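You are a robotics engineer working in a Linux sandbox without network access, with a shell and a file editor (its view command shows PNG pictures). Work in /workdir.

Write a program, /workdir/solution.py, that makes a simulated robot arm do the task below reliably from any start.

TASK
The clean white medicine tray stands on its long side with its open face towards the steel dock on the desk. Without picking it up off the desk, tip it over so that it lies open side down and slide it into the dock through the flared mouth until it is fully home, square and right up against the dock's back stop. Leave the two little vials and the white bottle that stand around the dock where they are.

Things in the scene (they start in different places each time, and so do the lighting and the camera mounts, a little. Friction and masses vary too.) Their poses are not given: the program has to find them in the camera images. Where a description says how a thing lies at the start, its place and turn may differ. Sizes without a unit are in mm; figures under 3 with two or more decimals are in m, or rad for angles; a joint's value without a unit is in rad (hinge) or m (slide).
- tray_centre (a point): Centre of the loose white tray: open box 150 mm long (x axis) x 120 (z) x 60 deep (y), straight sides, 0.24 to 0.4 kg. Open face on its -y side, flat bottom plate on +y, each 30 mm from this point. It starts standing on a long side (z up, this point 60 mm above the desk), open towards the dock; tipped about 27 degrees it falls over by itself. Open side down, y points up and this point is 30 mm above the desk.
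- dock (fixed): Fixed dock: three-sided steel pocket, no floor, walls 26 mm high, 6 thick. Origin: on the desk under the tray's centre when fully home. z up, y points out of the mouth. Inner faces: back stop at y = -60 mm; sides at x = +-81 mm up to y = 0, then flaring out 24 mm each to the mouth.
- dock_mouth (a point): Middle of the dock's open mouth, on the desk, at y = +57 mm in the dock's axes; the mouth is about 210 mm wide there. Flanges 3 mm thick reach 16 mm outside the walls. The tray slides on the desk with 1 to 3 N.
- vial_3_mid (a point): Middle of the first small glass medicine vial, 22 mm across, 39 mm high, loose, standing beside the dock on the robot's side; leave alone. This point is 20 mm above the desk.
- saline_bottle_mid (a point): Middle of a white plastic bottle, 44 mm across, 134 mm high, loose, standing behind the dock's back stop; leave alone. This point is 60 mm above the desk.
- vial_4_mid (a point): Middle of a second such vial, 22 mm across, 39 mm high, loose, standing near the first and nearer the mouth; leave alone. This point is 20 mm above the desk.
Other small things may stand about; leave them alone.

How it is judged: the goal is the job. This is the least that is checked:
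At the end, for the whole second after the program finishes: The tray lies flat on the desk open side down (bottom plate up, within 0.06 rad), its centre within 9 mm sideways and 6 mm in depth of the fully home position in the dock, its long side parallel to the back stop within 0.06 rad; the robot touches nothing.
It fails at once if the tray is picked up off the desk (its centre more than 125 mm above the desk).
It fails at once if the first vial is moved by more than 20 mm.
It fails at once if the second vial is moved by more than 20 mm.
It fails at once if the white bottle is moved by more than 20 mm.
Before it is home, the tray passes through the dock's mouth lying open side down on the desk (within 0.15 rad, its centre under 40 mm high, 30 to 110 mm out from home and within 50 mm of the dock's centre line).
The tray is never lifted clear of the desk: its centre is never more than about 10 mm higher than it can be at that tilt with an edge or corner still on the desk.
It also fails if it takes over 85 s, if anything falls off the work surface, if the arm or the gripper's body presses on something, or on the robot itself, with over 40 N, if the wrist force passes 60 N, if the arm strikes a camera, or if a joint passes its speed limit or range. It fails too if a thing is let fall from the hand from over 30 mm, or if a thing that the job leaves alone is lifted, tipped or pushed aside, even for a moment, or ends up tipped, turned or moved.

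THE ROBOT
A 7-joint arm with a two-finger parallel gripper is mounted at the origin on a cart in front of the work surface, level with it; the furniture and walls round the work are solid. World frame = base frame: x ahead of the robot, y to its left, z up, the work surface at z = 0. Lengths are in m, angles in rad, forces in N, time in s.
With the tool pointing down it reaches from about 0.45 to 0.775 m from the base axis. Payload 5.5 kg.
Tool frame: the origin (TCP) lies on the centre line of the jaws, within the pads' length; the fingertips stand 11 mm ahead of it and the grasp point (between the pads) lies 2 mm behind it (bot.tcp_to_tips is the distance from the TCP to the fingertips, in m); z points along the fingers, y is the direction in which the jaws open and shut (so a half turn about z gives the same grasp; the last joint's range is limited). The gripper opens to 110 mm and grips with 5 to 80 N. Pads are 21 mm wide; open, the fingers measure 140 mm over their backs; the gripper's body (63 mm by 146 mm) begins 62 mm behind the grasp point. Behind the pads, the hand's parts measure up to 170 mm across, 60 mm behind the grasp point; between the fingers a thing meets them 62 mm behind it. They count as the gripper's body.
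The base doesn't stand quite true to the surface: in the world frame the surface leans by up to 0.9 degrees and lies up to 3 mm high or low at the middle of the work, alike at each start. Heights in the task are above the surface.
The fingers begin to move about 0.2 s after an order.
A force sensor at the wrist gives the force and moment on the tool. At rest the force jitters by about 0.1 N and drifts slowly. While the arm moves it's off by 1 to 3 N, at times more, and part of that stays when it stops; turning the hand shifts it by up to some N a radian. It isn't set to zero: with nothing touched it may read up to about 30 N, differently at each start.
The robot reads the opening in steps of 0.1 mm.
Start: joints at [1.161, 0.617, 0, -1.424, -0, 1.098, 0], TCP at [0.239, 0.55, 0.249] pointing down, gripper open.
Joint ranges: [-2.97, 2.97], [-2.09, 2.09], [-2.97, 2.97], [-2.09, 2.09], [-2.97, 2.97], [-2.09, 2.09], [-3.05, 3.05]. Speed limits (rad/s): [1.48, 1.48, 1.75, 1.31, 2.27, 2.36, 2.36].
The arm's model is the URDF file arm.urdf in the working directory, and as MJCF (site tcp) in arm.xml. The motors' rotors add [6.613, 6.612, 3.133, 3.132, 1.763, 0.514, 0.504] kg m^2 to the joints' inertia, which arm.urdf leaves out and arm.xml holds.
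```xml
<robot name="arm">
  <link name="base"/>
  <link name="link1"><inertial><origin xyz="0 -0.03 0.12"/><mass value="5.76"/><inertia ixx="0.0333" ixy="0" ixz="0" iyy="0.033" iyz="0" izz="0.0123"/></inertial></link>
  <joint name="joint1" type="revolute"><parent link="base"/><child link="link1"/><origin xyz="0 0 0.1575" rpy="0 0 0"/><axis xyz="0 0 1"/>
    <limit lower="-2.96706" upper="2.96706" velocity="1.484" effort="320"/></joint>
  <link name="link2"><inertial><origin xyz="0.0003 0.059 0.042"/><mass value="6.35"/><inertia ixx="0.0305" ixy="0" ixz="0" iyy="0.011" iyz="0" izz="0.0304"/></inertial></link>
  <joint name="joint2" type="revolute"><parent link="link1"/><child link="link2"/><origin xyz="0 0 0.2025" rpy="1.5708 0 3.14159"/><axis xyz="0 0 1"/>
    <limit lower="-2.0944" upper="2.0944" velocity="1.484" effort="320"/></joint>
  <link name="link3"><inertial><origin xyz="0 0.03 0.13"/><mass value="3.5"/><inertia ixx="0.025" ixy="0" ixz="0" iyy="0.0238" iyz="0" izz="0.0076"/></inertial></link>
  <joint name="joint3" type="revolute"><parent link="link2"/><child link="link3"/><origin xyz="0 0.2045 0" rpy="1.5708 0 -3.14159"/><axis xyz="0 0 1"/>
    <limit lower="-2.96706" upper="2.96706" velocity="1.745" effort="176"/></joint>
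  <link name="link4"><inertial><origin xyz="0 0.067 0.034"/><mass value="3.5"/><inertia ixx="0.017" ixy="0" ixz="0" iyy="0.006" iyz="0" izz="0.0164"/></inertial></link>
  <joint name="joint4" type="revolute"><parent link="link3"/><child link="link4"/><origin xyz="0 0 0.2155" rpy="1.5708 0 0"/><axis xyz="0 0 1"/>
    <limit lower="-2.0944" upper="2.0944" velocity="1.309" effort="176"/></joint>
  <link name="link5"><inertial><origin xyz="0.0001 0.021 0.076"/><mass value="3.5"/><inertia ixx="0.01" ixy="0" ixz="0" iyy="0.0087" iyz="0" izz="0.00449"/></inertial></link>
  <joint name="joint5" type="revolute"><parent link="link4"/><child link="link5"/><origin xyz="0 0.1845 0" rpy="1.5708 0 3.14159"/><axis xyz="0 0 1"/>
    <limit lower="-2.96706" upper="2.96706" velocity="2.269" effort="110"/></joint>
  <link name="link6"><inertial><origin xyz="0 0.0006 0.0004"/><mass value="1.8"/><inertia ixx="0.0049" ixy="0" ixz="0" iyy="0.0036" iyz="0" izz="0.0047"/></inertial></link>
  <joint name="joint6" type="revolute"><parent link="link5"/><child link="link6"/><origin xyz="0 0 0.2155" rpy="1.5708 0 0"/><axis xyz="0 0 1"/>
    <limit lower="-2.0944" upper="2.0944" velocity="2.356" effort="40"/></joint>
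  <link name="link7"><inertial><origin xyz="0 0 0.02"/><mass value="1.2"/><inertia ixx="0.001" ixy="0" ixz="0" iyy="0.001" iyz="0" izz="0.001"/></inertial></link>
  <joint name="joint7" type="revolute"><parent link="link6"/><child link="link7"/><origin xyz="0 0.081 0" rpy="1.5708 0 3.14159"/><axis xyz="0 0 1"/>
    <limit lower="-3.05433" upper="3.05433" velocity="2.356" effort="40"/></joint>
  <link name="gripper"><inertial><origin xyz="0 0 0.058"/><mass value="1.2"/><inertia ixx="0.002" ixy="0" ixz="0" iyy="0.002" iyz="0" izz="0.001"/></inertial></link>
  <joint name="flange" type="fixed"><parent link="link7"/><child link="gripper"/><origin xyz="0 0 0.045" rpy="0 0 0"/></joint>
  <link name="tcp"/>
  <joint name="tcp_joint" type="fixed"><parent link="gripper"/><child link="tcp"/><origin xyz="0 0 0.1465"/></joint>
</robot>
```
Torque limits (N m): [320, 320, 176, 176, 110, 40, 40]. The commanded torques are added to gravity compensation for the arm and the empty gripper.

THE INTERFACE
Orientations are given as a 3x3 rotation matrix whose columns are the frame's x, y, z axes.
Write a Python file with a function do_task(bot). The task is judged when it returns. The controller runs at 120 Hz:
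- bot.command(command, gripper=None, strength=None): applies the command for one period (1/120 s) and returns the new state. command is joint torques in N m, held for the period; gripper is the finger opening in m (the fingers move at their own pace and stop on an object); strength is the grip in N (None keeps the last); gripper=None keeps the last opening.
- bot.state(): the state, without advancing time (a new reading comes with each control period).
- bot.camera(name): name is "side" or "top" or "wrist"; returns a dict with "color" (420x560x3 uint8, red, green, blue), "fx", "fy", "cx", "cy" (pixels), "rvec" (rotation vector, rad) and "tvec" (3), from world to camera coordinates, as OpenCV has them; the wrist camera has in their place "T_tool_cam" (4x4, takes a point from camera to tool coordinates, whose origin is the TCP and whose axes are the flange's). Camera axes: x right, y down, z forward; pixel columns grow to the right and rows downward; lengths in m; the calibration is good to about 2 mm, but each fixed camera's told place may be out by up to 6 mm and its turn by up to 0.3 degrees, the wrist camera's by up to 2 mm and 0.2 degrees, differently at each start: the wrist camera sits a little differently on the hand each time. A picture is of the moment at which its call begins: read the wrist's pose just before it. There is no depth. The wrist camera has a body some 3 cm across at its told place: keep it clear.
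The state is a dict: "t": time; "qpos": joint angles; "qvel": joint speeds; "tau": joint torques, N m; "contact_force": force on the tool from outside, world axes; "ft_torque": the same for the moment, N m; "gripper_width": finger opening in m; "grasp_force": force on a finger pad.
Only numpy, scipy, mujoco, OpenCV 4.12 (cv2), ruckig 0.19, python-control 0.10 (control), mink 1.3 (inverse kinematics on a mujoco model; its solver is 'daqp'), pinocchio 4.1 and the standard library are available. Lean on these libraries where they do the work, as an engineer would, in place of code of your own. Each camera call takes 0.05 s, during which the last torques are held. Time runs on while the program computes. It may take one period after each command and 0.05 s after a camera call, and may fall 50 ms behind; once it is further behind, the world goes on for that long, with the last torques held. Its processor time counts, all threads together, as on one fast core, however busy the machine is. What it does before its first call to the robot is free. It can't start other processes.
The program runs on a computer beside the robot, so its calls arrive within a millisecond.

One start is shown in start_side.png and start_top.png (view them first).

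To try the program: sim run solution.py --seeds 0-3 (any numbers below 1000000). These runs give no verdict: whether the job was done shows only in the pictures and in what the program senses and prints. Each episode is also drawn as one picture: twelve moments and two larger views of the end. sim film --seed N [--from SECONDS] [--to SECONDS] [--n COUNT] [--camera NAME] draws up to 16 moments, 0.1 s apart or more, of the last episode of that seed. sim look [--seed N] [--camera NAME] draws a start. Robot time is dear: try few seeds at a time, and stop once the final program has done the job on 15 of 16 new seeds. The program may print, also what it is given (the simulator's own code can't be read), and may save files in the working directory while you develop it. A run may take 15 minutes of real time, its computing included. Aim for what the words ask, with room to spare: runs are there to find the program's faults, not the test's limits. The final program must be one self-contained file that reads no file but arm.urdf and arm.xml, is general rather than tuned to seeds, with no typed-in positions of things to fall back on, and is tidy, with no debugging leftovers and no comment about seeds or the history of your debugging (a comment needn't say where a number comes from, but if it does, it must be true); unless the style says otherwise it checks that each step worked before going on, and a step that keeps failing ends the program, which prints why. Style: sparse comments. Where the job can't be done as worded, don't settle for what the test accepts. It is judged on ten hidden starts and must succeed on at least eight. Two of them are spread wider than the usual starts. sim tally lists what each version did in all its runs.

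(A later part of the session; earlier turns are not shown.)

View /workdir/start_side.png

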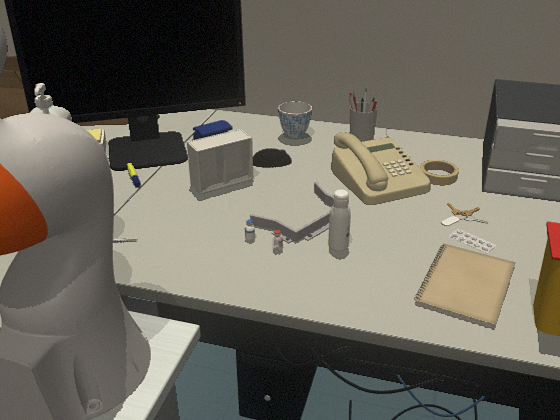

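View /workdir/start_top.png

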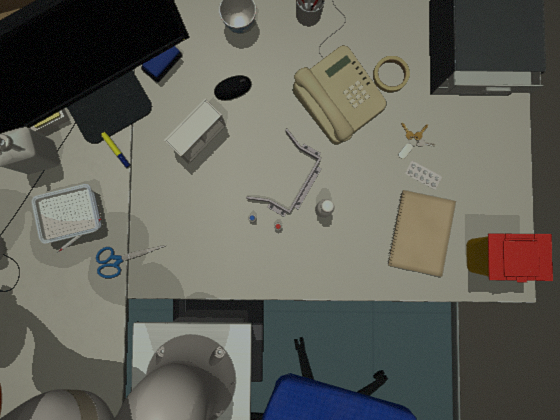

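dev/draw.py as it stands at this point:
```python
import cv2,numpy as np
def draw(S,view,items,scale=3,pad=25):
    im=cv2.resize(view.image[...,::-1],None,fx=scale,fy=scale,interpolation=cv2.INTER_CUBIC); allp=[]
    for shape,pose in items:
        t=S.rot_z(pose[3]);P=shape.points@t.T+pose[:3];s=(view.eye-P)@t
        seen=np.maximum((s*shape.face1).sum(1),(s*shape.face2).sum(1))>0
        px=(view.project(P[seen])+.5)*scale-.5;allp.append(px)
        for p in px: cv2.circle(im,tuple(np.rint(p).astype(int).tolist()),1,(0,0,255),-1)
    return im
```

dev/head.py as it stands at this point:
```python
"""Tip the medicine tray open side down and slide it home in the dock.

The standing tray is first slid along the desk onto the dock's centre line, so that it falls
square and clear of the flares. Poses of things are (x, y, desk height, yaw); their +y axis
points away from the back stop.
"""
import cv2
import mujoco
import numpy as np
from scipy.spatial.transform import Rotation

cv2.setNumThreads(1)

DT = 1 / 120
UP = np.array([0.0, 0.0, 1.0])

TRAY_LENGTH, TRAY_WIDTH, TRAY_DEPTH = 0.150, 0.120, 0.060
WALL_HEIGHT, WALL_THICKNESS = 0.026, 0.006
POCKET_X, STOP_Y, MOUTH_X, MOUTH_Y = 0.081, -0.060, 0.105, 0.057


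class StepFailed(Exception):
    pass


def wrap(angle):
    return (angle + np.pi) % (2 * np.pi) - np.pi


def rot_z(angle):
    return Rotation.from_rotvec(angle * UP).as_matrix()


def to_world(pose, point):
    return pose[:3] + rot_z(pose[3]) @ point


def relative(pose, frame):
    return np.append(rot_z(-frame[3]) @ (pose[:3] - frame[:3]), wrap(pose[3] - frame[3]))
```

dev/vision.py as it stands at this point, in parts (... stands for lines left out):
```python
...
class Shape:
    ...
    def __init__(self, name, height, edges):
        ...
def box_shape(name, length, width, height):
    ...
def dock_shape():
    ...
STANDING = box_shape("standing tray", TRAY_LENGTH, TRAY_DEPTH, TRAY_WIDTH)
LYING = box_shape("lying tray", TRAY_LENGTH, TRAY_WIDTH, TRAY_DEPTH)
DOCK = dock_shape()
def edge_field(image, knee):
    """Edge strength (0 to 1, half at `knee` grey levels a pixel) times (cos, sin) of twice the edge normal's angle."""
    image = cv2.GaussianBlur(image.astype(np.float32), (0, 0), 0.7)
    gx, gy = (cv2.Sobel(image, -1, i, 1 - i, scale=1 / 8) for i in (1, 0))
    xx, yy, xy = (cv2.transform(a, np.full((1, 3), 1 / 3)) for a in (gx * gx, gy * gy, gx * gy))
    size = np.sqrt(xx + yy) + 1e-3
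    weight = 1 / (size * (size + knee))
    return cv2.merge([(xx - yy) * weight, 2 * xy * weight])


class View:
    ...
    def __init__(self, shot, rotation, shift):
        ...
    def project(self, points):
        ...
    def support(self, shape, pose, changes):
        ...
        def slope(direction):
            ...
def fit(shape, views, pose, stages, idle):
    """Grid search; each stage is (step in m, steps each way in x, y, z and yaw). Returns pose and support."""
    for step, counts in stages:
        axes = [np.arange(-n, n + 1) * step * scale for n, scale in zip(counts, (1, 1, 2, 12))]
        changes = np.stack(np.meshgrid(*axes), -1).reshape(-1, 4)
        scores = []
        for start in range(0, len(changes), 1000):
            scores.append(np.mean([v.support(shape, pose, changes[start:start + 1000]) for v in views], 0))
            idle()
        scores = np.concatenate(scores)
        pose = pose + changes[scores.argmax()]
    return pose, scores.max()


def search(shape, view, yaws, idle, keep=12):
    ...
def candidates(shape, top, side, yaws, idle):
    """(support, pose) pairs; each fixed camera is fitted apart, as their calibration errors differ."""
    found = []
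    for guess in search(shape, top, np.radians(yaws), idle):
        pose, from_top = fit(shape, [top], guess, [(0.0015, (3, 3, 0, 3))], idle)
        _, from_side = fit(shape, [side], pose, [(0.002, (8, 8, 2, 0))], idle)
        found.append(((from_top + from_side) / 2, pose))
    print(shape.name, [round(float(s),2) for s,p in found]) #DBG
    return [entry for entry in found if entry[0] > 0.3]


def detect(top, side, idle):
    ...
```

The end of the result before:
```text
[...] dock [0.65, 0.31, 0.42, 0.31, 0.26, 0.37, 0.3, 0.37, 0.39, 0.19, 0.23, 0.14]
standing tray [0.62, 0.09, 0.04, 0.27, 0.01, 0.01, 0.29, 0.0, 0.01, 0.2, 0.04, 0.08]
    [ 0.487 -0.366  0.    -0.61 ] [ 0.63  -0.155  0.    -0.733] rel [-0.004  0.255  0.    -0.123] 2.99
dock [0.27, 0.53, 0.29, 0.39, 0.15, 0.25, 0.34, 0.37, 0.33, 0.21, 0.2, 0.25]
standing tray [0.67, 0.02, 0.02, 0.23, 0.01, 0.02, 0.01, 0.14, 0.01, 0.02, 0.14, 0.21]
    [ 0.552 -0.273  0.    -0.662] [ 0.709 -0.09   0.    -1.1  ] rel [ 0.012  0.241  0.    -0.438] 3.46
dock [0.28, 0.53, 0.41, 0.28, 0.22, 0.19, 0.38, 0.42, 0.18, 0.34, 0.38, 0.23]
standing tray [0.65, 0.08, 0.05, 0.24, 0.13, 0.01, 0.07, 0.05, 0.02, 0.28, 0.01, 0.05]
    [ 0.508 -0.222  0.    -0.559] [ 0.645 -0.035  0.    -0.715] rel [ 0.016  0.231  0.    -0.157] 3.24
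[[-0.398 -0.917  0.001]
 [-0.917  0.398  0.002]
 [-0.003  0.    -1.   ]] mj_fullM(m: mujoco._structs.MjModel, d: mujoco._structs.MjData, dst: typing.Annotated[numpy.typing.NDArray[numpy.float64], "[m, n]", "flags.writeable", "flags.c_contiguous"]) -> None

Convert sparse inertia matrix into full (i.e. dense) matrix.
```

```bash
cd /workdir; sed -i '/#DBG/d' dev/vision.py; sed -i 's/^import mujoco/import mink\nimport mujoco/; s/^import numpy as np/import numpy as np\nimport ruckig/' dev/head.py
cat >> dev/vision.py <<'E'
def bare_desk(view, points):
    """Whether the points show desk, lit or shaded, rather than something dark or coloured."""
    desk = np.median(view.image[::8, ::8].reshape(-1, 3), 0)
    ratio = cv2.remap(view.image, view.project(points)[None], None, cv2.INTER_LINEAR)[0] / desk
    brightness = ratio.mean(1)
    return np.count_nonzero((brightness < 0.42) | (np.ptp(ratio, axis=1) > 0.35 * brightness)) < 3


E
cat > dev/arm.py <<'E'
# ---------------------------------------------------------------- arm

def hand(heading, lean=0.0):
    """Tool pointing down, its camera towards `heading`; `lean` puts the fingertips ahead that way."""
    return rot_z(heading) @ Rotation.from_rotvec([0, np.pi - lean, 0]).as_matrix()


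def progress(speed, ramp):
    """Jerk-limited steps from 0 to 1, one a period, reaching `speed` (1/s) in about `ramp` seconds."""
    order, plan = ruckig.InputParameter(1), ruckig.Trajectory(1)
    order.current_position, order.target_position = [0.0], [1.0]
    order.max_velocity, order.max_acceleration, order.max_jerk = [speed], [2 * speed / ramp], [4 * speed / ramp**2]
    ruckig.Ruckig(1).calculate(order, plan)
    return (plan.at_time(min(t, plan.duration))[0][0] for t in np.arange(DT, plan.duration + DT, DT))


class Arm:
    """Tracks a tool pose by differential IK and computed-torque PID."""

    BANDWIDTH = np.array([20.0, 20.0, 20.0, 20.0, 22.0, 28.0, 28.0])
    SPEED_LIMITS = np.array([1.48, 1.48, 1.75, 1.31, 2.27, 2.36, 2.36])

    def __init__(self, bot):
        self.bot = bot
        self.model = mujoco.MjModel.from_xml_path("arm.xml")
        self.data = mujoco.MjData(self.model)
        self.ik = mink.Configuration(self.model)
        self.tool_task = mink.FrameTask("tcp", "site", position_cost=1.0, orientation_cost=0.3)
        self.elbow_task = mink.PostureTask(self.model, cost=[0, 0, 0.02, 0, 0, 0, 0])
        self.elbow_task.set_target(np.zeros(7))
        speeds = {f"joint{i + 1}": 0.75 * v for i, v in enumerate(self.SPEED_LIMITS)}
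        self.limits = [mink.ConfigurationLimit(self.model, gain=0.1, min_distance_from_limits=0.03),
                       mink.VelocityLimit(self.model, speeds)]
        self.inertia = np.zeros((7, 7))
        self.velocity, self.integral = np.zeros(7), np.zeros(7)
        self.opening = OPEN
        self.state = bot.state()
        self.force = self.state["contact_force"].copy()
        self.ik.update(self.state["qpos"])
        self.position, self.rotation = self.measured()

    def measured(self):
        self.data.qpos[:] = self.state["qpos"]
        mujoco.mj_kinematics(self.model, self.data)
        site = self.data.site("tcp")
        return site.xpos.copy(), site.xmat.reshape(3, 3).copy()

    def step(self):
        self.tool_task.set_target(
            mink.SE3.from_rotation_and_translation(mink.SO3.from_matrix(self.rotation), self.position))
        velocity = mink.solve_ik(self.ik, [self.tool_task, self.elbow_task], DT, "daqp", 1e-4, limits=self.limits)
        error = self.ik.q - self.state["qpos"]
        self.integral = np.clip(self.integral + 3.0 * error * DT, -0.005, 0.005)
        acceleration = (np.clip((velocity - self.velocity) / DT, -6, 6)
                        + self.BANDWIDTH**2 * (error + self.integral)
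                        + 1.5 * self.BANDWIDTH * (velocity - self.state["qvel"]))
        self.ik.integrate_inplace(velocity, DT)
        self.velocity = velocity
        self.data.qpos[:] = self.state["qpos"]
        mujoco.mj_fwdPosition(self.model, self.data)
        mujoco.mj_fullM(self.model, self.data, self.inertia)
        self.state = self.bot.command(self.inertia @ acceleration, self.opening, GRIP_FORCE)
        self.force += 0.3 * (self.state["contact_force"] - self.force)

    def wait(self, seconds):
        for _ in range(round(seconds / DT)):
            self.step()

    def follow(self, path, speed, ramp=0.4, force_limit=20.0):
        """Follow path(s) -> (position, rotation); stop and return False if the force changes too much."""
        rest = self.force.copy()
        for s in progress(speed, ramp):
            self.position, self.rotation = path(s)
            self.step()
            if np.linalg.norm(self.force - rest) > force_limit:
                return False
        return True

    def try_move(self, position, rotation=None, speed=0.25, force_limit=20.0):
        start, turned = self.position, self.rotation
        turn = np.zeros(3) if rotation is None else Rotation.from_matrix(rotation @ turned.T).as_rotvec()
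        seconds = max(np.linalg.norm(position - start) / speed, np.linalg.norm(turn) / 1.1, 0.1)

        def line(s):
            return start + s * (position - start), Rotation.from_rotvec(s * turn).as_matrix() @ turned

        return self.follow(line, 1 / seconds, force_limit=force_limit)

    def move(self, position, rotation=None, speed=0.25):
        if not self.try_move(position, rotation, speed):
            raise StepFailed("the hand met something on its way")
        self.wait(0.15)
        if np.linalg.norm(self.measured()[0] - position) > 0.008:
            raise StepFailed(f"the hand cannot reach {position.round(3)}")

    def rise(self, height):
        if self.position[2] < height:
            self.move(np.append(self.position[:2], height))

    def set_jaws(self, opening):
        self.opening = opening
        self.wait(0.4)
        for _ in range(20):
            before = self.state["gripper_width"]
            self.wait(0.15)
            if abs(self.state["gripper_width"] - before) < 3e-4:
                break
        return self.state["gripper_width"]

    def view(self, name):
        position, rotation = self.measured()
        shot = self.bot.camera(name)
        self.state = self.bot.state()
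        if name != "wrist":
            view = View(shot, cv2.Rodrigues(shot["rvec"])[0], shot["tvec"])
        else:
            mount = shot["T_tool_cam"]
            to_camera = (rotation @ mount[:3, :3]).T
            view = View(shot, to_camera, -to_camera @ (position + rotation @ mount[:3, 3]))
        self.wait(0.1)
        return view


E
cat > dev/task.py <<'E'
# ---------------------------------------------------------------- task

def look(arm, pose, behind=0.0):
    """Wrist picture from above the pose, or from `behind` it along its y axis."""
    arm.rise(CLEAR_HEIGHT)
    arm.move(np.append(to_world(pose, [0.0, behind, 0])[:2], LOOK_HEIGHT), hand(pose[3]))
    arm.wait(0.2)
    return arm.view("wrist")


def locate(arm, shape, view, guess):
    """Pose of the shape near the guess, or None if it is not there."""
    stages = [(0.002, (11, 11, 2, 4)), (0.0008, (4, 4, 3, 3)), (0.0003, (3, 3, 3, 3))]
    pose, support = fit(shape, [view], guess, stages, arm.step)
    print(f"{arm.state['t']:.1f}", shape.name, guess, pose, support) #DBG
    return pose if support > 0.35 else None


def inspect(arm, shape, guess, behind):
    for offset in (behind, behind + 0.02):
        view = look(arm, guess, offset)
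        pose = locate(arm, shape, view, guess)
        if pose is not None:
            return pose, view
    raise StepFailed(f"the wrist camera does not show the {shape.name}")


def tipping_place(view, tray, dock):
    """A place on the dock's centre line, as far out as is needed and the desk behind the tray allows."""
    margin = 0.010
    x, y = TRAY_LENGTH / 2 + margin, TRAY_DEPTH / 2 + margin
    footprint = np.stack(np.meshgrid(np.linspace(-x, x, 58), np.linspace(-y, y, 28), 0.0), -1).reshape(-1, 3)
    for out in np.arange(0.225, 0.16, -0.005):
        place = np.array([*to_world(dock, [0, out, 0])[:2], tray[2], dock[3]])
        swept = np.vstack([footprint @ rot_z(p[3]).T + p[:3] for p in np.linspace(tray, place, 4)[1:]])
        behind = swept[(swept - tray[:3]) @ rot_z(tray[3])[:, 1] > y]
        if len(behind) == 0 or bare_desk(view, behind):
            return place
    raise StepFailed("there is no room to line the tray up with the dock")


def straddle(arm, tray):
    arm.move(to_world(tray, CLEAR_HEIGHT * UP), hand(tray[3]))
    if not arm.try_move(to_world(tray, GRIP_HEIGHT * UP), speed=0.06, force_limit=8.0):
        raise StepFailed("a finger landed on the tray")


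def line_up(arm, tray, place):
    """Hold the standing tray by its top and slide it, pressed lightly on the desk all the way."""
    arm.wait(0.3)
    rest = arm.force[2]
    if abs(arm.set_jaws(TRAY_DEPTH - 0.02) - TRAY_DEPTH) > 0.006:
        raise StepFailed("the jaws did not close on the tray")
    height = GRIP_HEIGHT

    def pressed(s):
        nonlocal height
        height += 0.001 * (arm.force[2] - rest - PRESS_FORCE) * DT
        height = np.clip(height, GRIP_HEIGHT - 0.005, GRIP_HEIGHT + 0.002)
        pose = tray + s * (place - tray)
        return to_world(pose, height * UP), hand(pose[3])

    seconds = max(np.linalg.norm((place - tray)[:2]) / 0.03, abs(place[3] - tray[3]) / 0.25, 0.5)
    if not (arm.follow(lambda s: pressed(0.0), 4.0) and arm.follow(pressed, 1 / seconds)):
        raise StepFailed("the standing tray would not slide")
    if arm.set_jaws(OPEN) < OPEN - 0.005:
        raise StepFailed("the jaws did not open")


def tip(arm, tray):
    """With the jaws open astride the tray, lead its back over its front edge with the rear fingertip."""
    touch = TRAY_WIDTH - 0.016
    radius, start = np.hypot(TRAY_DEPTH, touch), np.arctan2(TRAY_DEPTH, touch)

    def arc(s):
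        angle = start - s * np.radians(40)
        y = radius * np.sin(angle) - TRAY_DEPTH / 2 - OPEN / 2
        z = radius * np.cos(max(angle, 0.0)) + arm.bot.tcp_to_tips
        return to_world(tray, [0, y, z]), hand(tray[3])

    arm.move(arc(0.0)[0] + 0.004 * rot_z(tray[3])[:, 1], speed=0.05)
    arm.move(*arc(0.0), speed=0.02)
    if not arm.follow(arc, 0.4, force_limit=12.0):
        raise StepFailed("the tray would not tip")
    arm.wait(0.7)


def push(arm, tray, dock):
    """Push the lying tray with both fingers until it stops. Returns how far short of home that was."""
    def fingers(pose, gap):
        rotation = hand(pose[3] - np.pi / 2, lean=0.15)
        leading_edge = rotation @ [-PAD_WIDTH / 2, 0, arm.bot.tcp_to_tips]
        return to_world(pose, [0, TRAY_WIDTH / 2 + gap, PUSH_HEIGHT]) - leading_edge, rotation

    position, rotation = fingers(tray, 0.012)
    arm.move(position + 0.08 * UP, rotation)
    if not arm.try_move(position, speed=0.07, force_limit=8.0):
        raise StepFailed("the fingers could not get down behind the tray")
    arm.wait(0.2)
    entry = np.append(to_world(dock, [0, min(0.05, relative(tray, dock)[1]), 0]), dock[3])
    legs = [(entry, 0.0, 0.035), (dock, 0.010, 0.035), (dock, -0.012, 0.008)]
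    if all(arm.try_move(*fingers(pose, gap), speed, SEAT_FORCE) for pose, gap, speed in legs):
        raise StepFailed("the fingers never felt the back stop")
    arm.wait(0.4)
    outward = rot_z(dock[3])[:, 1]
    short = (arm.measured()[0] - fingers(dock, 0.0)[0]) @ outward
    arm.move(arm.position + 0.012 * outward, speed=0.03)
    return short


def lay_down(arm, guess, dock):
    tray, view = inspect(arm, STANDING, guess, 0.07)
    place = tipping_place(view, tray, dock)
    print('rel', relative(tray, dock), relative(place, dock)) #DBG
    straddle(arm, tray)
    line_up(arm, tray, place)
    tip(arm, place)
    fallen = np.append(to_world(place, [0, -(TRAY_WIDTH + TRAY_DEPTH) / 2, 0]), place[3])
    return inspect(arm, LYING, fallen, 0.0)[0]


def do_task(bot):
    arm = Arm(bot)
    try:
        dock, tray = detect(arm.view("top"), arm.view("side"), arm.step)
        arm.rise(TRAVEL_HEIGHT)
        arm.move(np.append((dock + tray)[:2] / 2, TRAVEL_HEIGHT), hand(dock[3]), speed=0.35)
        dock, _ = inspect(arm, DOCK, dock, 0.03)
        tray = lay_down(arm, tray, dock)
        print('fallen', relative(tray, dock))
        print('short', push(arm, tray, dock))
        tray, _ = inspect(arm, LYING, dock, 0.03)
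        print('end', relative(tray, dock))
    except StepFailed as failure:
        print(f"Stopped: {failure}.")
E
python3 - <<'E'
s=open('/workdir/dev/head.py').read()
s=s.replace("0.105, 0.057\n","""0.105, 0.057
OPEN, PAD_WIDTH = 0.110, 0.021

TRAVEL_HEIGHT, LOOK_HEIGHT, CLEAR_HEIGHT, GRIP_HEIGHT, PUSH_HEIGHT = 0.34, 0.27, 0.16, 0.108, 0.018
GRIP_FORCE, PRESS_FORCE, SEAT_FORCE = 25.0, 3.0, 9.0
""")
open('/workdir/dev/head.py','w').write(s)
E
cat > dev/log.py <<'E'

import pickle, zlib
np.set_printoptions(precision=4, suppress=True)
_L={'rows':[],'fits':[]}
_step=Arm.step
def _s(self):
    _step(self); s=self.state
    _L['rows'].append(np.r_[s['t'],self.position,self.measured()[0],s['contact_force'],s['gripper_width'],s['grasp_force'],s['qpos'],self.ik.q])
Arm.step=_s
_loc=locate
def locate(arm,shape,view,guess,*a,**k):
    r=_loc(arm,shape,view,guess,*a,**k)
    _L['fits'].append((shape.name,dict(color=view.image,fx=view.focal[0],fy=view.focal[1],cx=view.centre[0],cy=view.centre[1]),view.rotation,view.shift,guess.copy(),r))
    return r
_do=do_task
def do_task(bot):
    try: _do(bot)
    finally:
        n=f"{zlib.crc32(np.array(_L['rows'][:3]).tobytes()):08x}"; print('log',n)
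        pickle.dump(_L,open(f'/workdir/dev/data/r_{n}.pkl','wb'))
E
cat > dev/build.sh <<'E'
cd /workdir; cat dev/head.py dev/vision.py dev/arm.py dev/task.py > dev/v.py; cat dev/v.py dev/log.py > dev/logged.py; grep -v '#DBG' dev/v.py > solution.py
E
sh dev/build.sh; sim run dev/logged.py --seeds 6
```

```text
seed 6: ran (41.15 s, 0.91 s of it while the program computed)
  peaks (forces smoothed over 0.04 s; joint_speed as a share of its limit): {'wrist_N': 16.4, 'joint_speed': 0.57}
  printed:
    8.4 dock [ 0.4645 -0.287   0.     -0.5585] [ 0.467  -0.2902  0.0016 -0.5621] 0.6682084
    10.7 standing tray [ 0.628  -0.095   0.     -0.9245] [ 0.6268 -0.0942 -0.0002 -0.9149] 0.72321045
    rel [ 0.0308  0.251  -0.0018 -0.3528] [-0.      0.225  -0.0018  0.    ]
    24.8 lying tray [ 0.539  -0.176  -0.0002 -0.5621] [ 0.5365 -0.1777  0.0004 -0.5657] 0.63691443
    fallen [-0.0012  0.1322 -0.0012 -0.0036]
    short -0.00014951493345838834
    39.9 lying tray [ 0.467  -0.2902  0.0016 -0.5621] [ 0.4665 -0.2902 -0.0024 -0.5621] 0.6438786
    end [-0.0004 -0.0003 -0.004   0.    ]
    log 167d13c5
seed 6 drawn, picture: /workdir/pics/film_17_6.png
1 run
```

View /workdir/pics/film_17_6.png

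```bash
cd /workdir/dev; cat > show.py <<'E'
import sys,pickle,cv2,numpy as np,v as S,matplotlib; matplotlib.use('Agg'); import matplotlib.pyplot as plt
from draw import draw
rows=[];N=len(sys.argv)-1
fig,ax=plt.subplots(3*N if N==1 else N,1,figsize=(18,11),squeeze=False);ax=ax[:,0]
for i,n in enumerate(sys.argv[1:]):
    L=pickle.load(open(f'data/r_{n}.pkl','rb'));r=np.array(L['rows']);t=r[:,0]
    ax[i].plot(t,r[:,7:10]-r[0,7:10]);ax[i].grid()
    if N==1:
        ax[1].plot(t,1000*(r[:,4:7]-r[:,1:4]));ax[2].plot(t,np.c_[r[:,10]*1000,r[:,11],r[:,6]*1000]);ax[1].grid();ax[2].grid();ax[2].set_ylim(0,140)
    ims=[]
    for name,shot,R,T,g,p in L['fits']:
        sh={s.name:s for s in(S.DOCK,S.STANDING,S.LYING)}[name]
        ims.append(draw(S,S.View(shot,R,T),[(sh,g if p is None else p)],1.7 if N==1 else 0.9))
    ims=(ims[:3]+ims[3:][-1:]+[ims[0]*0]*4)[:4]
    rows+= [np.hstack(ims[:2]),np.hstack(ims[2:])] if N==1 else [np.hstack(ims)]
cv2.imwrite('r.png',np.vstack(rows));plt.tight_layout();plt.savefig('p.png')
E
python3 show.py 167d13c5
```

View /workdir/dev/r.png

View /workdir/dev/p.png

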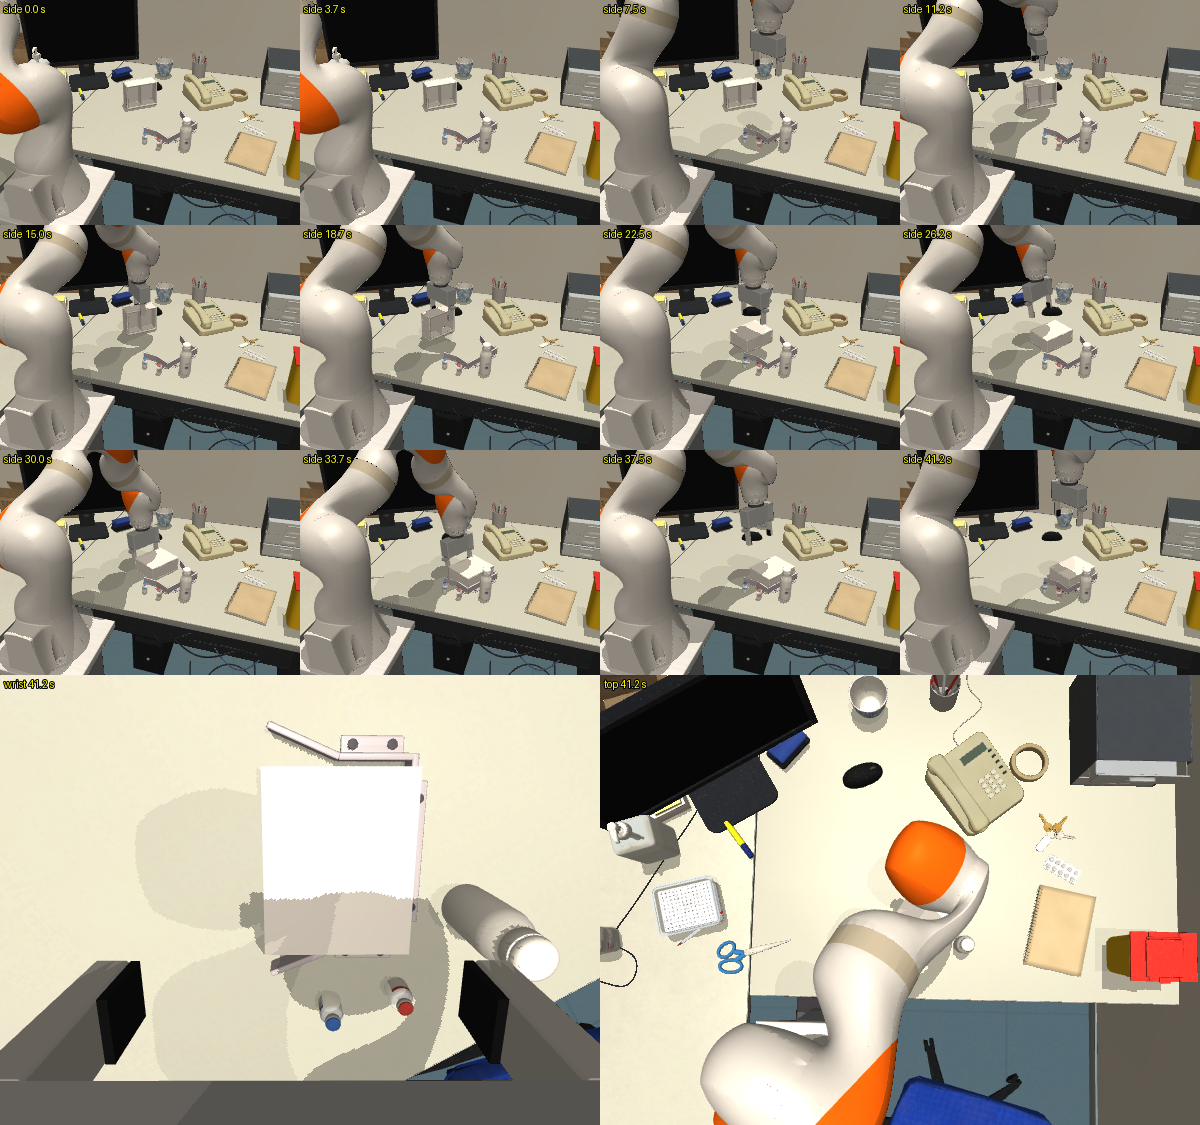

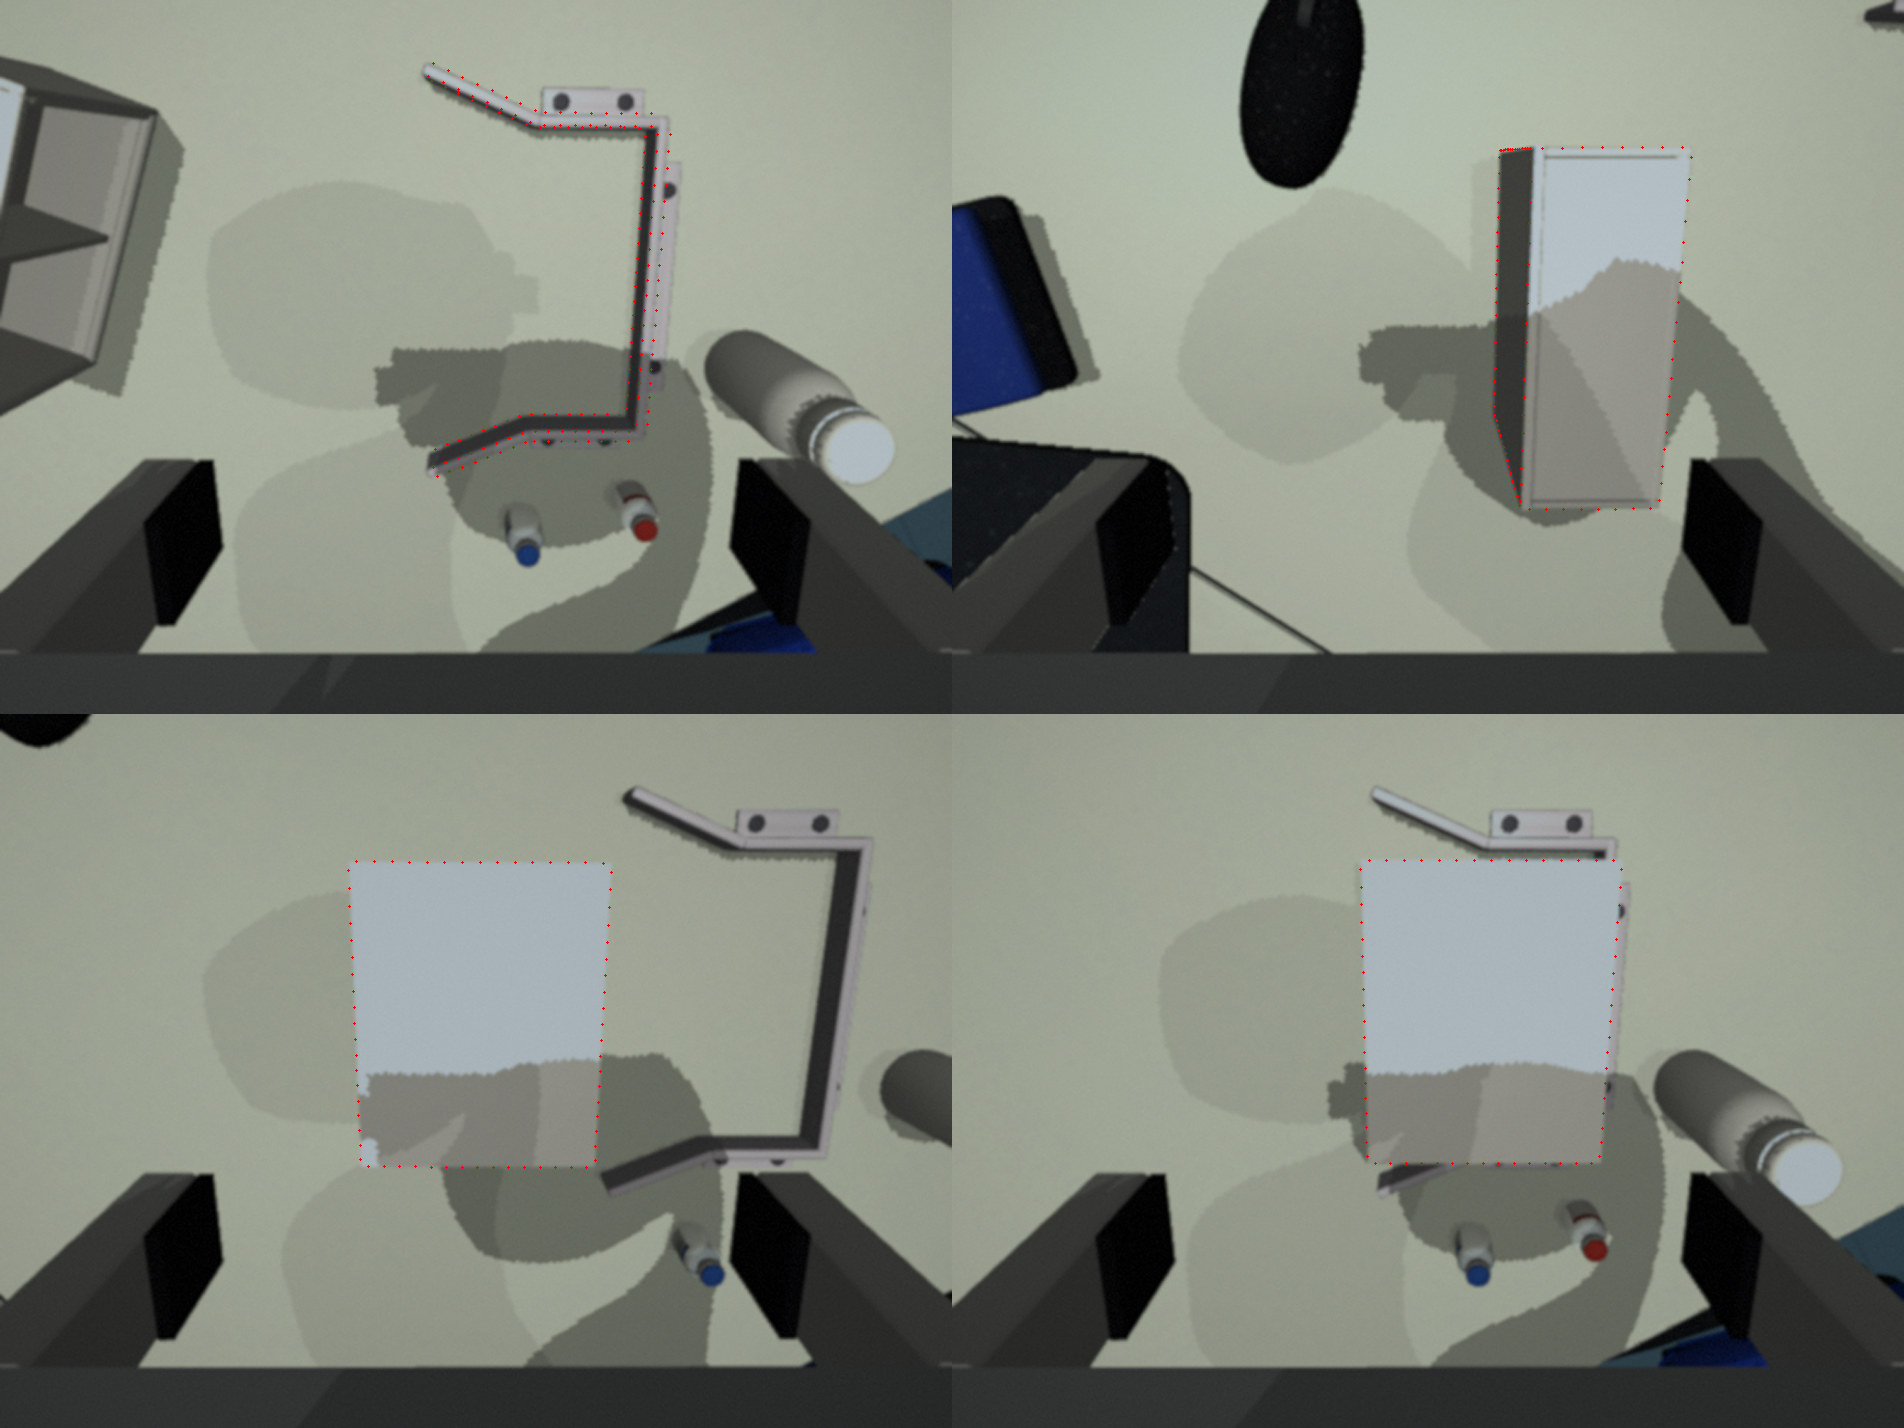

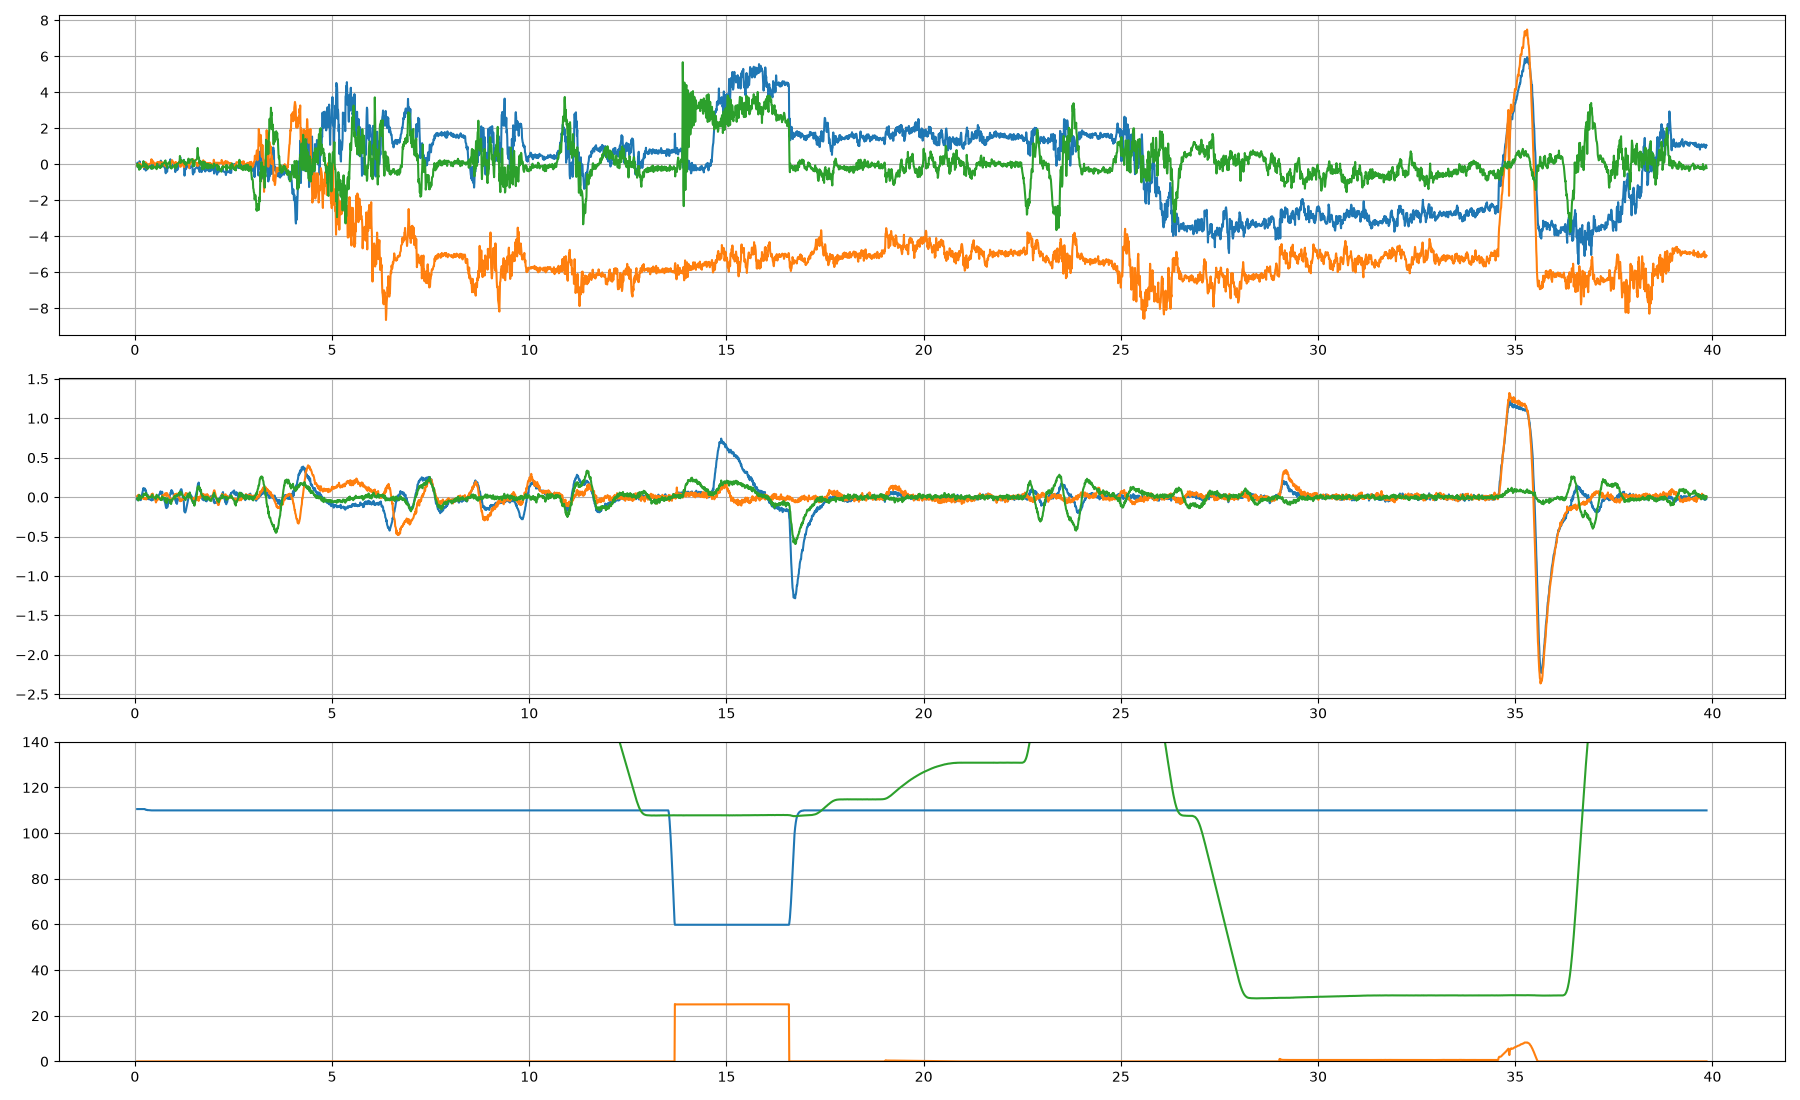

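```bash
cd /workdir; python3 - <<'E'
def sub(s,a,b):
    assert a in s,a
    return s.replace(a,b)
s=open('dev/arm.py').read()
s=sub(s,'''force_limit:
                return False''','''force_limit:
                self.position, self.rotation = self.measured()
                self.integral[:] = 0
                self.wait(0.3)
                return False''')
s=sub(s,'''        self.wait(0.15)
        if np.linalg.norm(self.measured()[0] - position) > 0.008:
            raise StepFailed(f"the hand cannot reach {position.round(3)}")
''','''        for _ in range(8):
            self.wait(0.15)
            if np.linalg.norm(self.measured()[0] - position) < 0.004:
                return
        raise StepFailed(f"the hand cannot reach {position.round(3)}")
''')
s=sub(s,'''    def view(self''','''    def release(self):
        if self.state["gripper_width"] < OPEN - 0.005 and self.set_jaws(OPEN) < OPEN - 0.005:
            raise StepFailed("the jaws did not open")

    def view(self''')
s=sub(s,'''height):
        if self''','''height):
        self.release()
        if self''')
open('dev/arm.py','w').write(s)

s=open('dev/head.py').read()
s=sub(s,"OPEN, PAD_WIDTH = 0.110, 0.021","OPEN, PAD_WIDTH = 0.110, 0.021\nREACH = (0.45, 0.765)")
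s=sub(s,"25.0, 3.0, 9.0\n","25.0, 3.0, 9.0\nMIN_SUPPORT = 0.3\nATTEMPTS = 3\n")
open('dev/head.py','w').write(s)
s=open('dev/vision.py').read()
s=sub(s,"entry[0] > 0.3","entry[0] > MIN_SUPPORT")
s=sub(s,'''    """Grid search; each stage is (step in m, steps each way in x, y, z and yaw). Returns pose and support."""''','''    """Grid search; each stage is (x-y step, steps each way in x, y, z and yaw). Returns pose and support."""''')
s=sub(s,'''"""Edge strength (0 to 1, half at `knee` grey levels a pixel) times (cos, sin) of twice the edge normal's angle."""''','''"""Edge strength (0 to 1, half at a gradient of `knee`) times (cos, sin) of twice the normal's angle."""''')
open('dev/vision.py','w').write(s)

s=open('dev/task.py').read()
mid=s[s.index('def tipping_place'):s.index('def lay_down')]
mid=sub(mid,'''    if arm.set_jaws(OPEN) < OPEN - 0.005:
        raise StepFailed("the jaws did not open")
''','''    arm.release()
''')
mid=sub(mid,"    arm.wait(0.4)\n    outward","    outward")
mid=sub(mid,"fingers(tray, 0.012)","fingers(tray, 0.015)")
s='''# ---------------------------------------------------------------- task

def look(arm, pose, behind):
    """Wrist picture from above a point `behind` the pose, along its y axis."""
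    spot = to_world(pose, [0, behind, 0])[:2]
    radius = np.linalg.norm(spot)
    arm.rise(CLEAR_HEIGHT)
    arm.move(np.append(spot * np.clip(radius, *REACH) / radius, LOOK_HEIGHT), hand(pose[3]))
    arm.wait(0.2)
    return arm.view("wrist")


def match(arm, shape, views, guess):
    stages = [(0.002, (14, 14, 2, 6)), (0.0008, (4, 4, 3, 3)), (0.0003, (3, 3, 3, 3))]
    return fit(shape, views, guess, stages, arm.step)


def locate(arm, shape, views, guess):
    pose, support = match(arm, shape, views, guess)
    if support < MIN_SUPPORT:
        raise StepFailed(f"the wrist camera does not show the {shape.name}")
    return pose


'''+mid+'''class Job:
    """The steps of the job. Each looks afresh and checks its own result, so it can be repeated."""

    def __init__(self, arm):
        self.arm = arm
        self.dock = self.tray = None

    def survey(self):
        self.dock, self.tray = detect(self.arm.view("top"), self.arm.view("side"), self.arm.step)

    def measure_dock(self):
        arm = self.arm
        arm.rise(TRAVEL_HEIGHT)
        arm.move(to_world(self.dock, [0, 0.12, TRAVEL_HEIGHT]), hand(self.dock[3]), speed=0.35)
        self.dock = locate(arm, DOCK, [look(arm, self.dock, behind) for behind in (0.12, 0.0)], self.dock)

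    def lay_down(self):
        arm = self.arm
        view = look(arm, self.tray, 0.07)
        start = self.tray = locate(arm, STANDING, [view], self.tray)
        place = tipping_place(view, start, self.dock)
        print('rel', relative(start, self.dock), relative(place, self.dock)[1].round(3)) #DBG
        straddle(arm, start)
        line_up(arm, start, place)
        self.tray = place
        tip(arm, place)

        fallen = np.append(to_world(place, [0, -(TRAY_WIDTH + TRAY_DEPTH) / 2, 0]), place[3])
        views = [look(arm, fallen, behind) for behind in (0.0, 0.11)]
        lying, lying_support = match(arm, LYING, views, fallen)
        standing, standing_support = match(arm, STANDING, views, place)
        if lying_support < max(standing_support, MIN_SUPPORT):
            self.tray = standing
            raise StepFailed("the tray is not lying in front of the dock")
        self.tray = lying
        print('fallen', relative(lying, self.dock)) #DBG

    def slide_home(self):
        arm = self.arm
        arm.rise(CLEAR_HEIGHT)
        short = push(arm, self.tray, self.dock)
        self.tray = np.append(to_world(self.dock, [0, short, 0]), self.dock[3])
        self.tray = locate(arm, LYING, [look(arm, self.tray, 0.11)], self.tray)
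        across, out, _, turn = relative(self.tray, self.dock)
        reading = (f"{across * 1000:.1f} mm sideways, {out * 1000:.1f} mm out by sight, "
                   f"{short * 1000:.1f} mm out by touch, turned {turn:.3f} rad")
        if abs(across) > 0.008 or max(abs(out), abs(short)) > 0.004 or abs(turn) > 0.035:
            raise StepFailed(f"the tray is not home ({reading})")
        print(f"The tray is home: {reading}.")


def succeeds(step):
    for attempt in range(1, ATTEMPTS + 1):
        try:
            step()
            return True
        except StepFailed as failure:
            print(f"{step.__name__}, attempt {attempt}: {failure}.")
    return False


def do_task(bot):
    job = Job(Arm(bot))
    for step in (job.survey, job.measure_dock, job.lay_down, job.slide_home):
        if not succeeds(step):
            print(f"Stopped: {step.__name__} kept failing.")
            return
'''
s=sub(s,"Each looks afresh and checks its own result, so it can be repeated.","Each checks its own result and can be repeated.")
s=sub(s,"max(abs(out), abs(short)) > 0.004 or","abs(out) > 0.004 or abs(short) > 0.006 or")
open('dev/task.py','w').write(s)
s=open('dev/log.py').read()
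a=s.index('_loc=locate');b=s.index('_do=do_task')
s=s[:a]+'''_m=match
def match(arm,shape,views,guess):
    r=_m(arm,shape,views,guess); view=views[-1]
    print(f"{arm.state['t']:.1f}", shape.name, r[0], 'moved', r[0]-guess, round(float(r[1]),2))
    _L['fits'].append((shape.name,dict(color=view.image,fx=view.focal[0],fy=view.focal[1],cx=view.centre[0],cy=view.centre[1]),view.rotation,view.shift,guess.copy(),r[0]))
    return r
'''+s[b:]
open('dev/log.py','w').write(s)
E
sh dev/build.sh; sim run dev/logged.py --seeds 1-4
```

```text
seed 1: ran (45.0 s, 1.1 s of it while the program computed)
  peaks (forces smoothed over 0.04 s; joint_speed as a share of its limit): {'wrist_N': 15.79, 'joint_speed': 0.53}
  printed:
    9.5 dock [ 0.459  -0.1388  0.     -0.3913] moved [ 0.0065 -0.0108  0.      0.0096] 0.64
    12.2 standing tray [ 0.5435  0.0907  0.0006 -0.7054] moved [ 0.004  -0.0048  0.0006  0.0096] 0.64
    rel [-0.0094  0.2444  0.0006 -0.3142] 0.225
    27.7 lying tray [ 0.5088 -0.0155  0.0012 -0.3973] moved [-0.0017 -0.0015  0.0006 -0.006 ] 0.69
    28.2 standing tray [ 0.5475  0.076   0.0018 -0.4009] moved [ 0.0027  0.0068  0.0012 -0.0096] 0.2
    fallen [-0.001   0.133   0.0012 -0.006 ]
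    43.7 lying tray [ 0.4594 -0.139  -0.0008 -0.3877] moved [ 0.0008  0.0008 -0.0008  0.0036] 0.69
    The tray is home: 0.4 mm sideways, -0.0 mm out by sight, -1.1 mm out by touch, turned 0.004 rad.
    log f65f2396
seed 2: ran (45.64 s, 0.4 s of it while the program computed)
  peaks (forces smoothed over 0.04 s; joint_speed as a share of its limit): {'wrist_N': 14.86, 'joint_speed': 0.61}
  printed:
    9.6 dock [ 0.4317 -0.3859 -0.0044 -0.6501] moved [-0.0073  0.0091 -0.0044  0.03  ] 0.66
    12.3 standing tray [ 0.5931 -0.1873 -0.0032 -1.1207] moved [-0.0064 -0.0008 -0.0032  0.0132] 0.67
    rel [ 0.0083  0.2558  0.0012 -0.4706] 0.225
    28.5 lying tray [ 0.5109 -0.2796 -0.0032 -0.6561] moved [-0.0025 -0.0012  0.     -0.006 ] 0.76
    29.0 standing tray [ 0.5736 -0.2025 -0.0038 -0.6573] moved [ 0.0057  0.0043 -0.0006 -0.0072] 0.2
    fallen [-0.0013  0.1325  0.0012 -0.006 ]
    44.3 lying tray [ 0.4315 -0.3866 -0.005  -0.6465] moved [-0.0005 -0.0011 -0.0006  0.0036] 0.74
    The tray is home: 0.3 mm sideways, -0.7 mm out by sight, 0.5 mm out by touch, turned 0.004 rad.
    log a34b94cb
seed 3: ran (45.09 s, 0.25 s of it while the program computed)
  peaks (forces smoothed over 0.04 s; joint_speed as a share of its limit): {'wrist_N': 14.87, 'joint_speed': 0.58}
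  printed:
    9.3 dock [ 0.471  -0.3407 -0.0028 -0.4971] moved [ 0.002   0.0003 -0.0028  0.0096] 0.61
    11.9 standing tray [ 0.5688 -0.1147 -0.0008 -0.9341] moved [ 0.0008  0.0043 -0.0008  0.0264] 0.5
    rel [-0.0218  0.2453  0.002  -0.437 ] 0.225
    27.9 lying tray [ 0.5342 -0.2228 -0.0014 -0.4935] moved [-0.0012 -0.0008 -0.0006  0.0036] 0.62
    28.5 standing tray [ 0.5913 -0.1404  0.     -0.4971] moved [0.013  0.0025 0.0008 0.    ] 0.18
    fallen [-0.0007  0.1337  0.0014  0.0036]
    43.8 lying tray [ 0.4719 -0.3407 -0.0028 -0.5043] moved [ 0.0006 -0.0006  0.     -0.0072] 0.55
    The tray is home: 0.8 mm sideways, 0.4 mm out by sight, 0.6 mm out by touch, turned -0.007 rad.
    log 48703f21
seed 4: ran (44.75 s, 0.4 s of it while the program computed)
  peaks (forces smoothed over 0.04 s; joint_speed as a share of its limit): {'wrist_N': 15.84, 'joint_speed': 0.74}
  printed:
    9.4 dock [ 0.5611 -0.2798 -0.0032 -0.6489] moved [ 0.0096 -0.0063 -0.0032  0.0132] 0.68
    12.0 standing tray [ 0.7147 -0.0917 -0.0046 -1.0701] moved [ 0.0057 -0.0012 -0.0046  0.03  ] 0.67
    rel [ 0.0087  0.2427 -0.0014 -0.4212] 0.21
    28.0 lying tray [ 0.6319 -0.1847 -0.003  -0.6549] moved [-0.0017 -0.0005  0.0016 -0.006 ] 0.7
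    28.5 standing tray [ 0.6955 -0.1088 -0.0016 -0.6453] moved [0.0075 0.0037 0.003  0.0036] 0.17
    fallen [-0.0011  0.1186  0.0002 -0.006 ]
    43.5 lying tray [ 0.5614 -0.2794 -0.0042 -0.6489] moved [ 0.     0.    -0.001  0.   ] 0.73
    The tray is home: -0.0 mm sideways, 0.5 mm out by sight, 0.5 mm out by touch, turned 0.000 rad.
    log a6071b68
seed 1 drawn, picture: /workdir/pics/film_21_1.png
seed 2 drawn, picture: /workdir/pics/film_21_2.png
seed 3 drawn, picture: /workdir/pics/film_21_3.png
seed 4 drawn, picture: /workdir/pics/film_21_4.png
4 run
```

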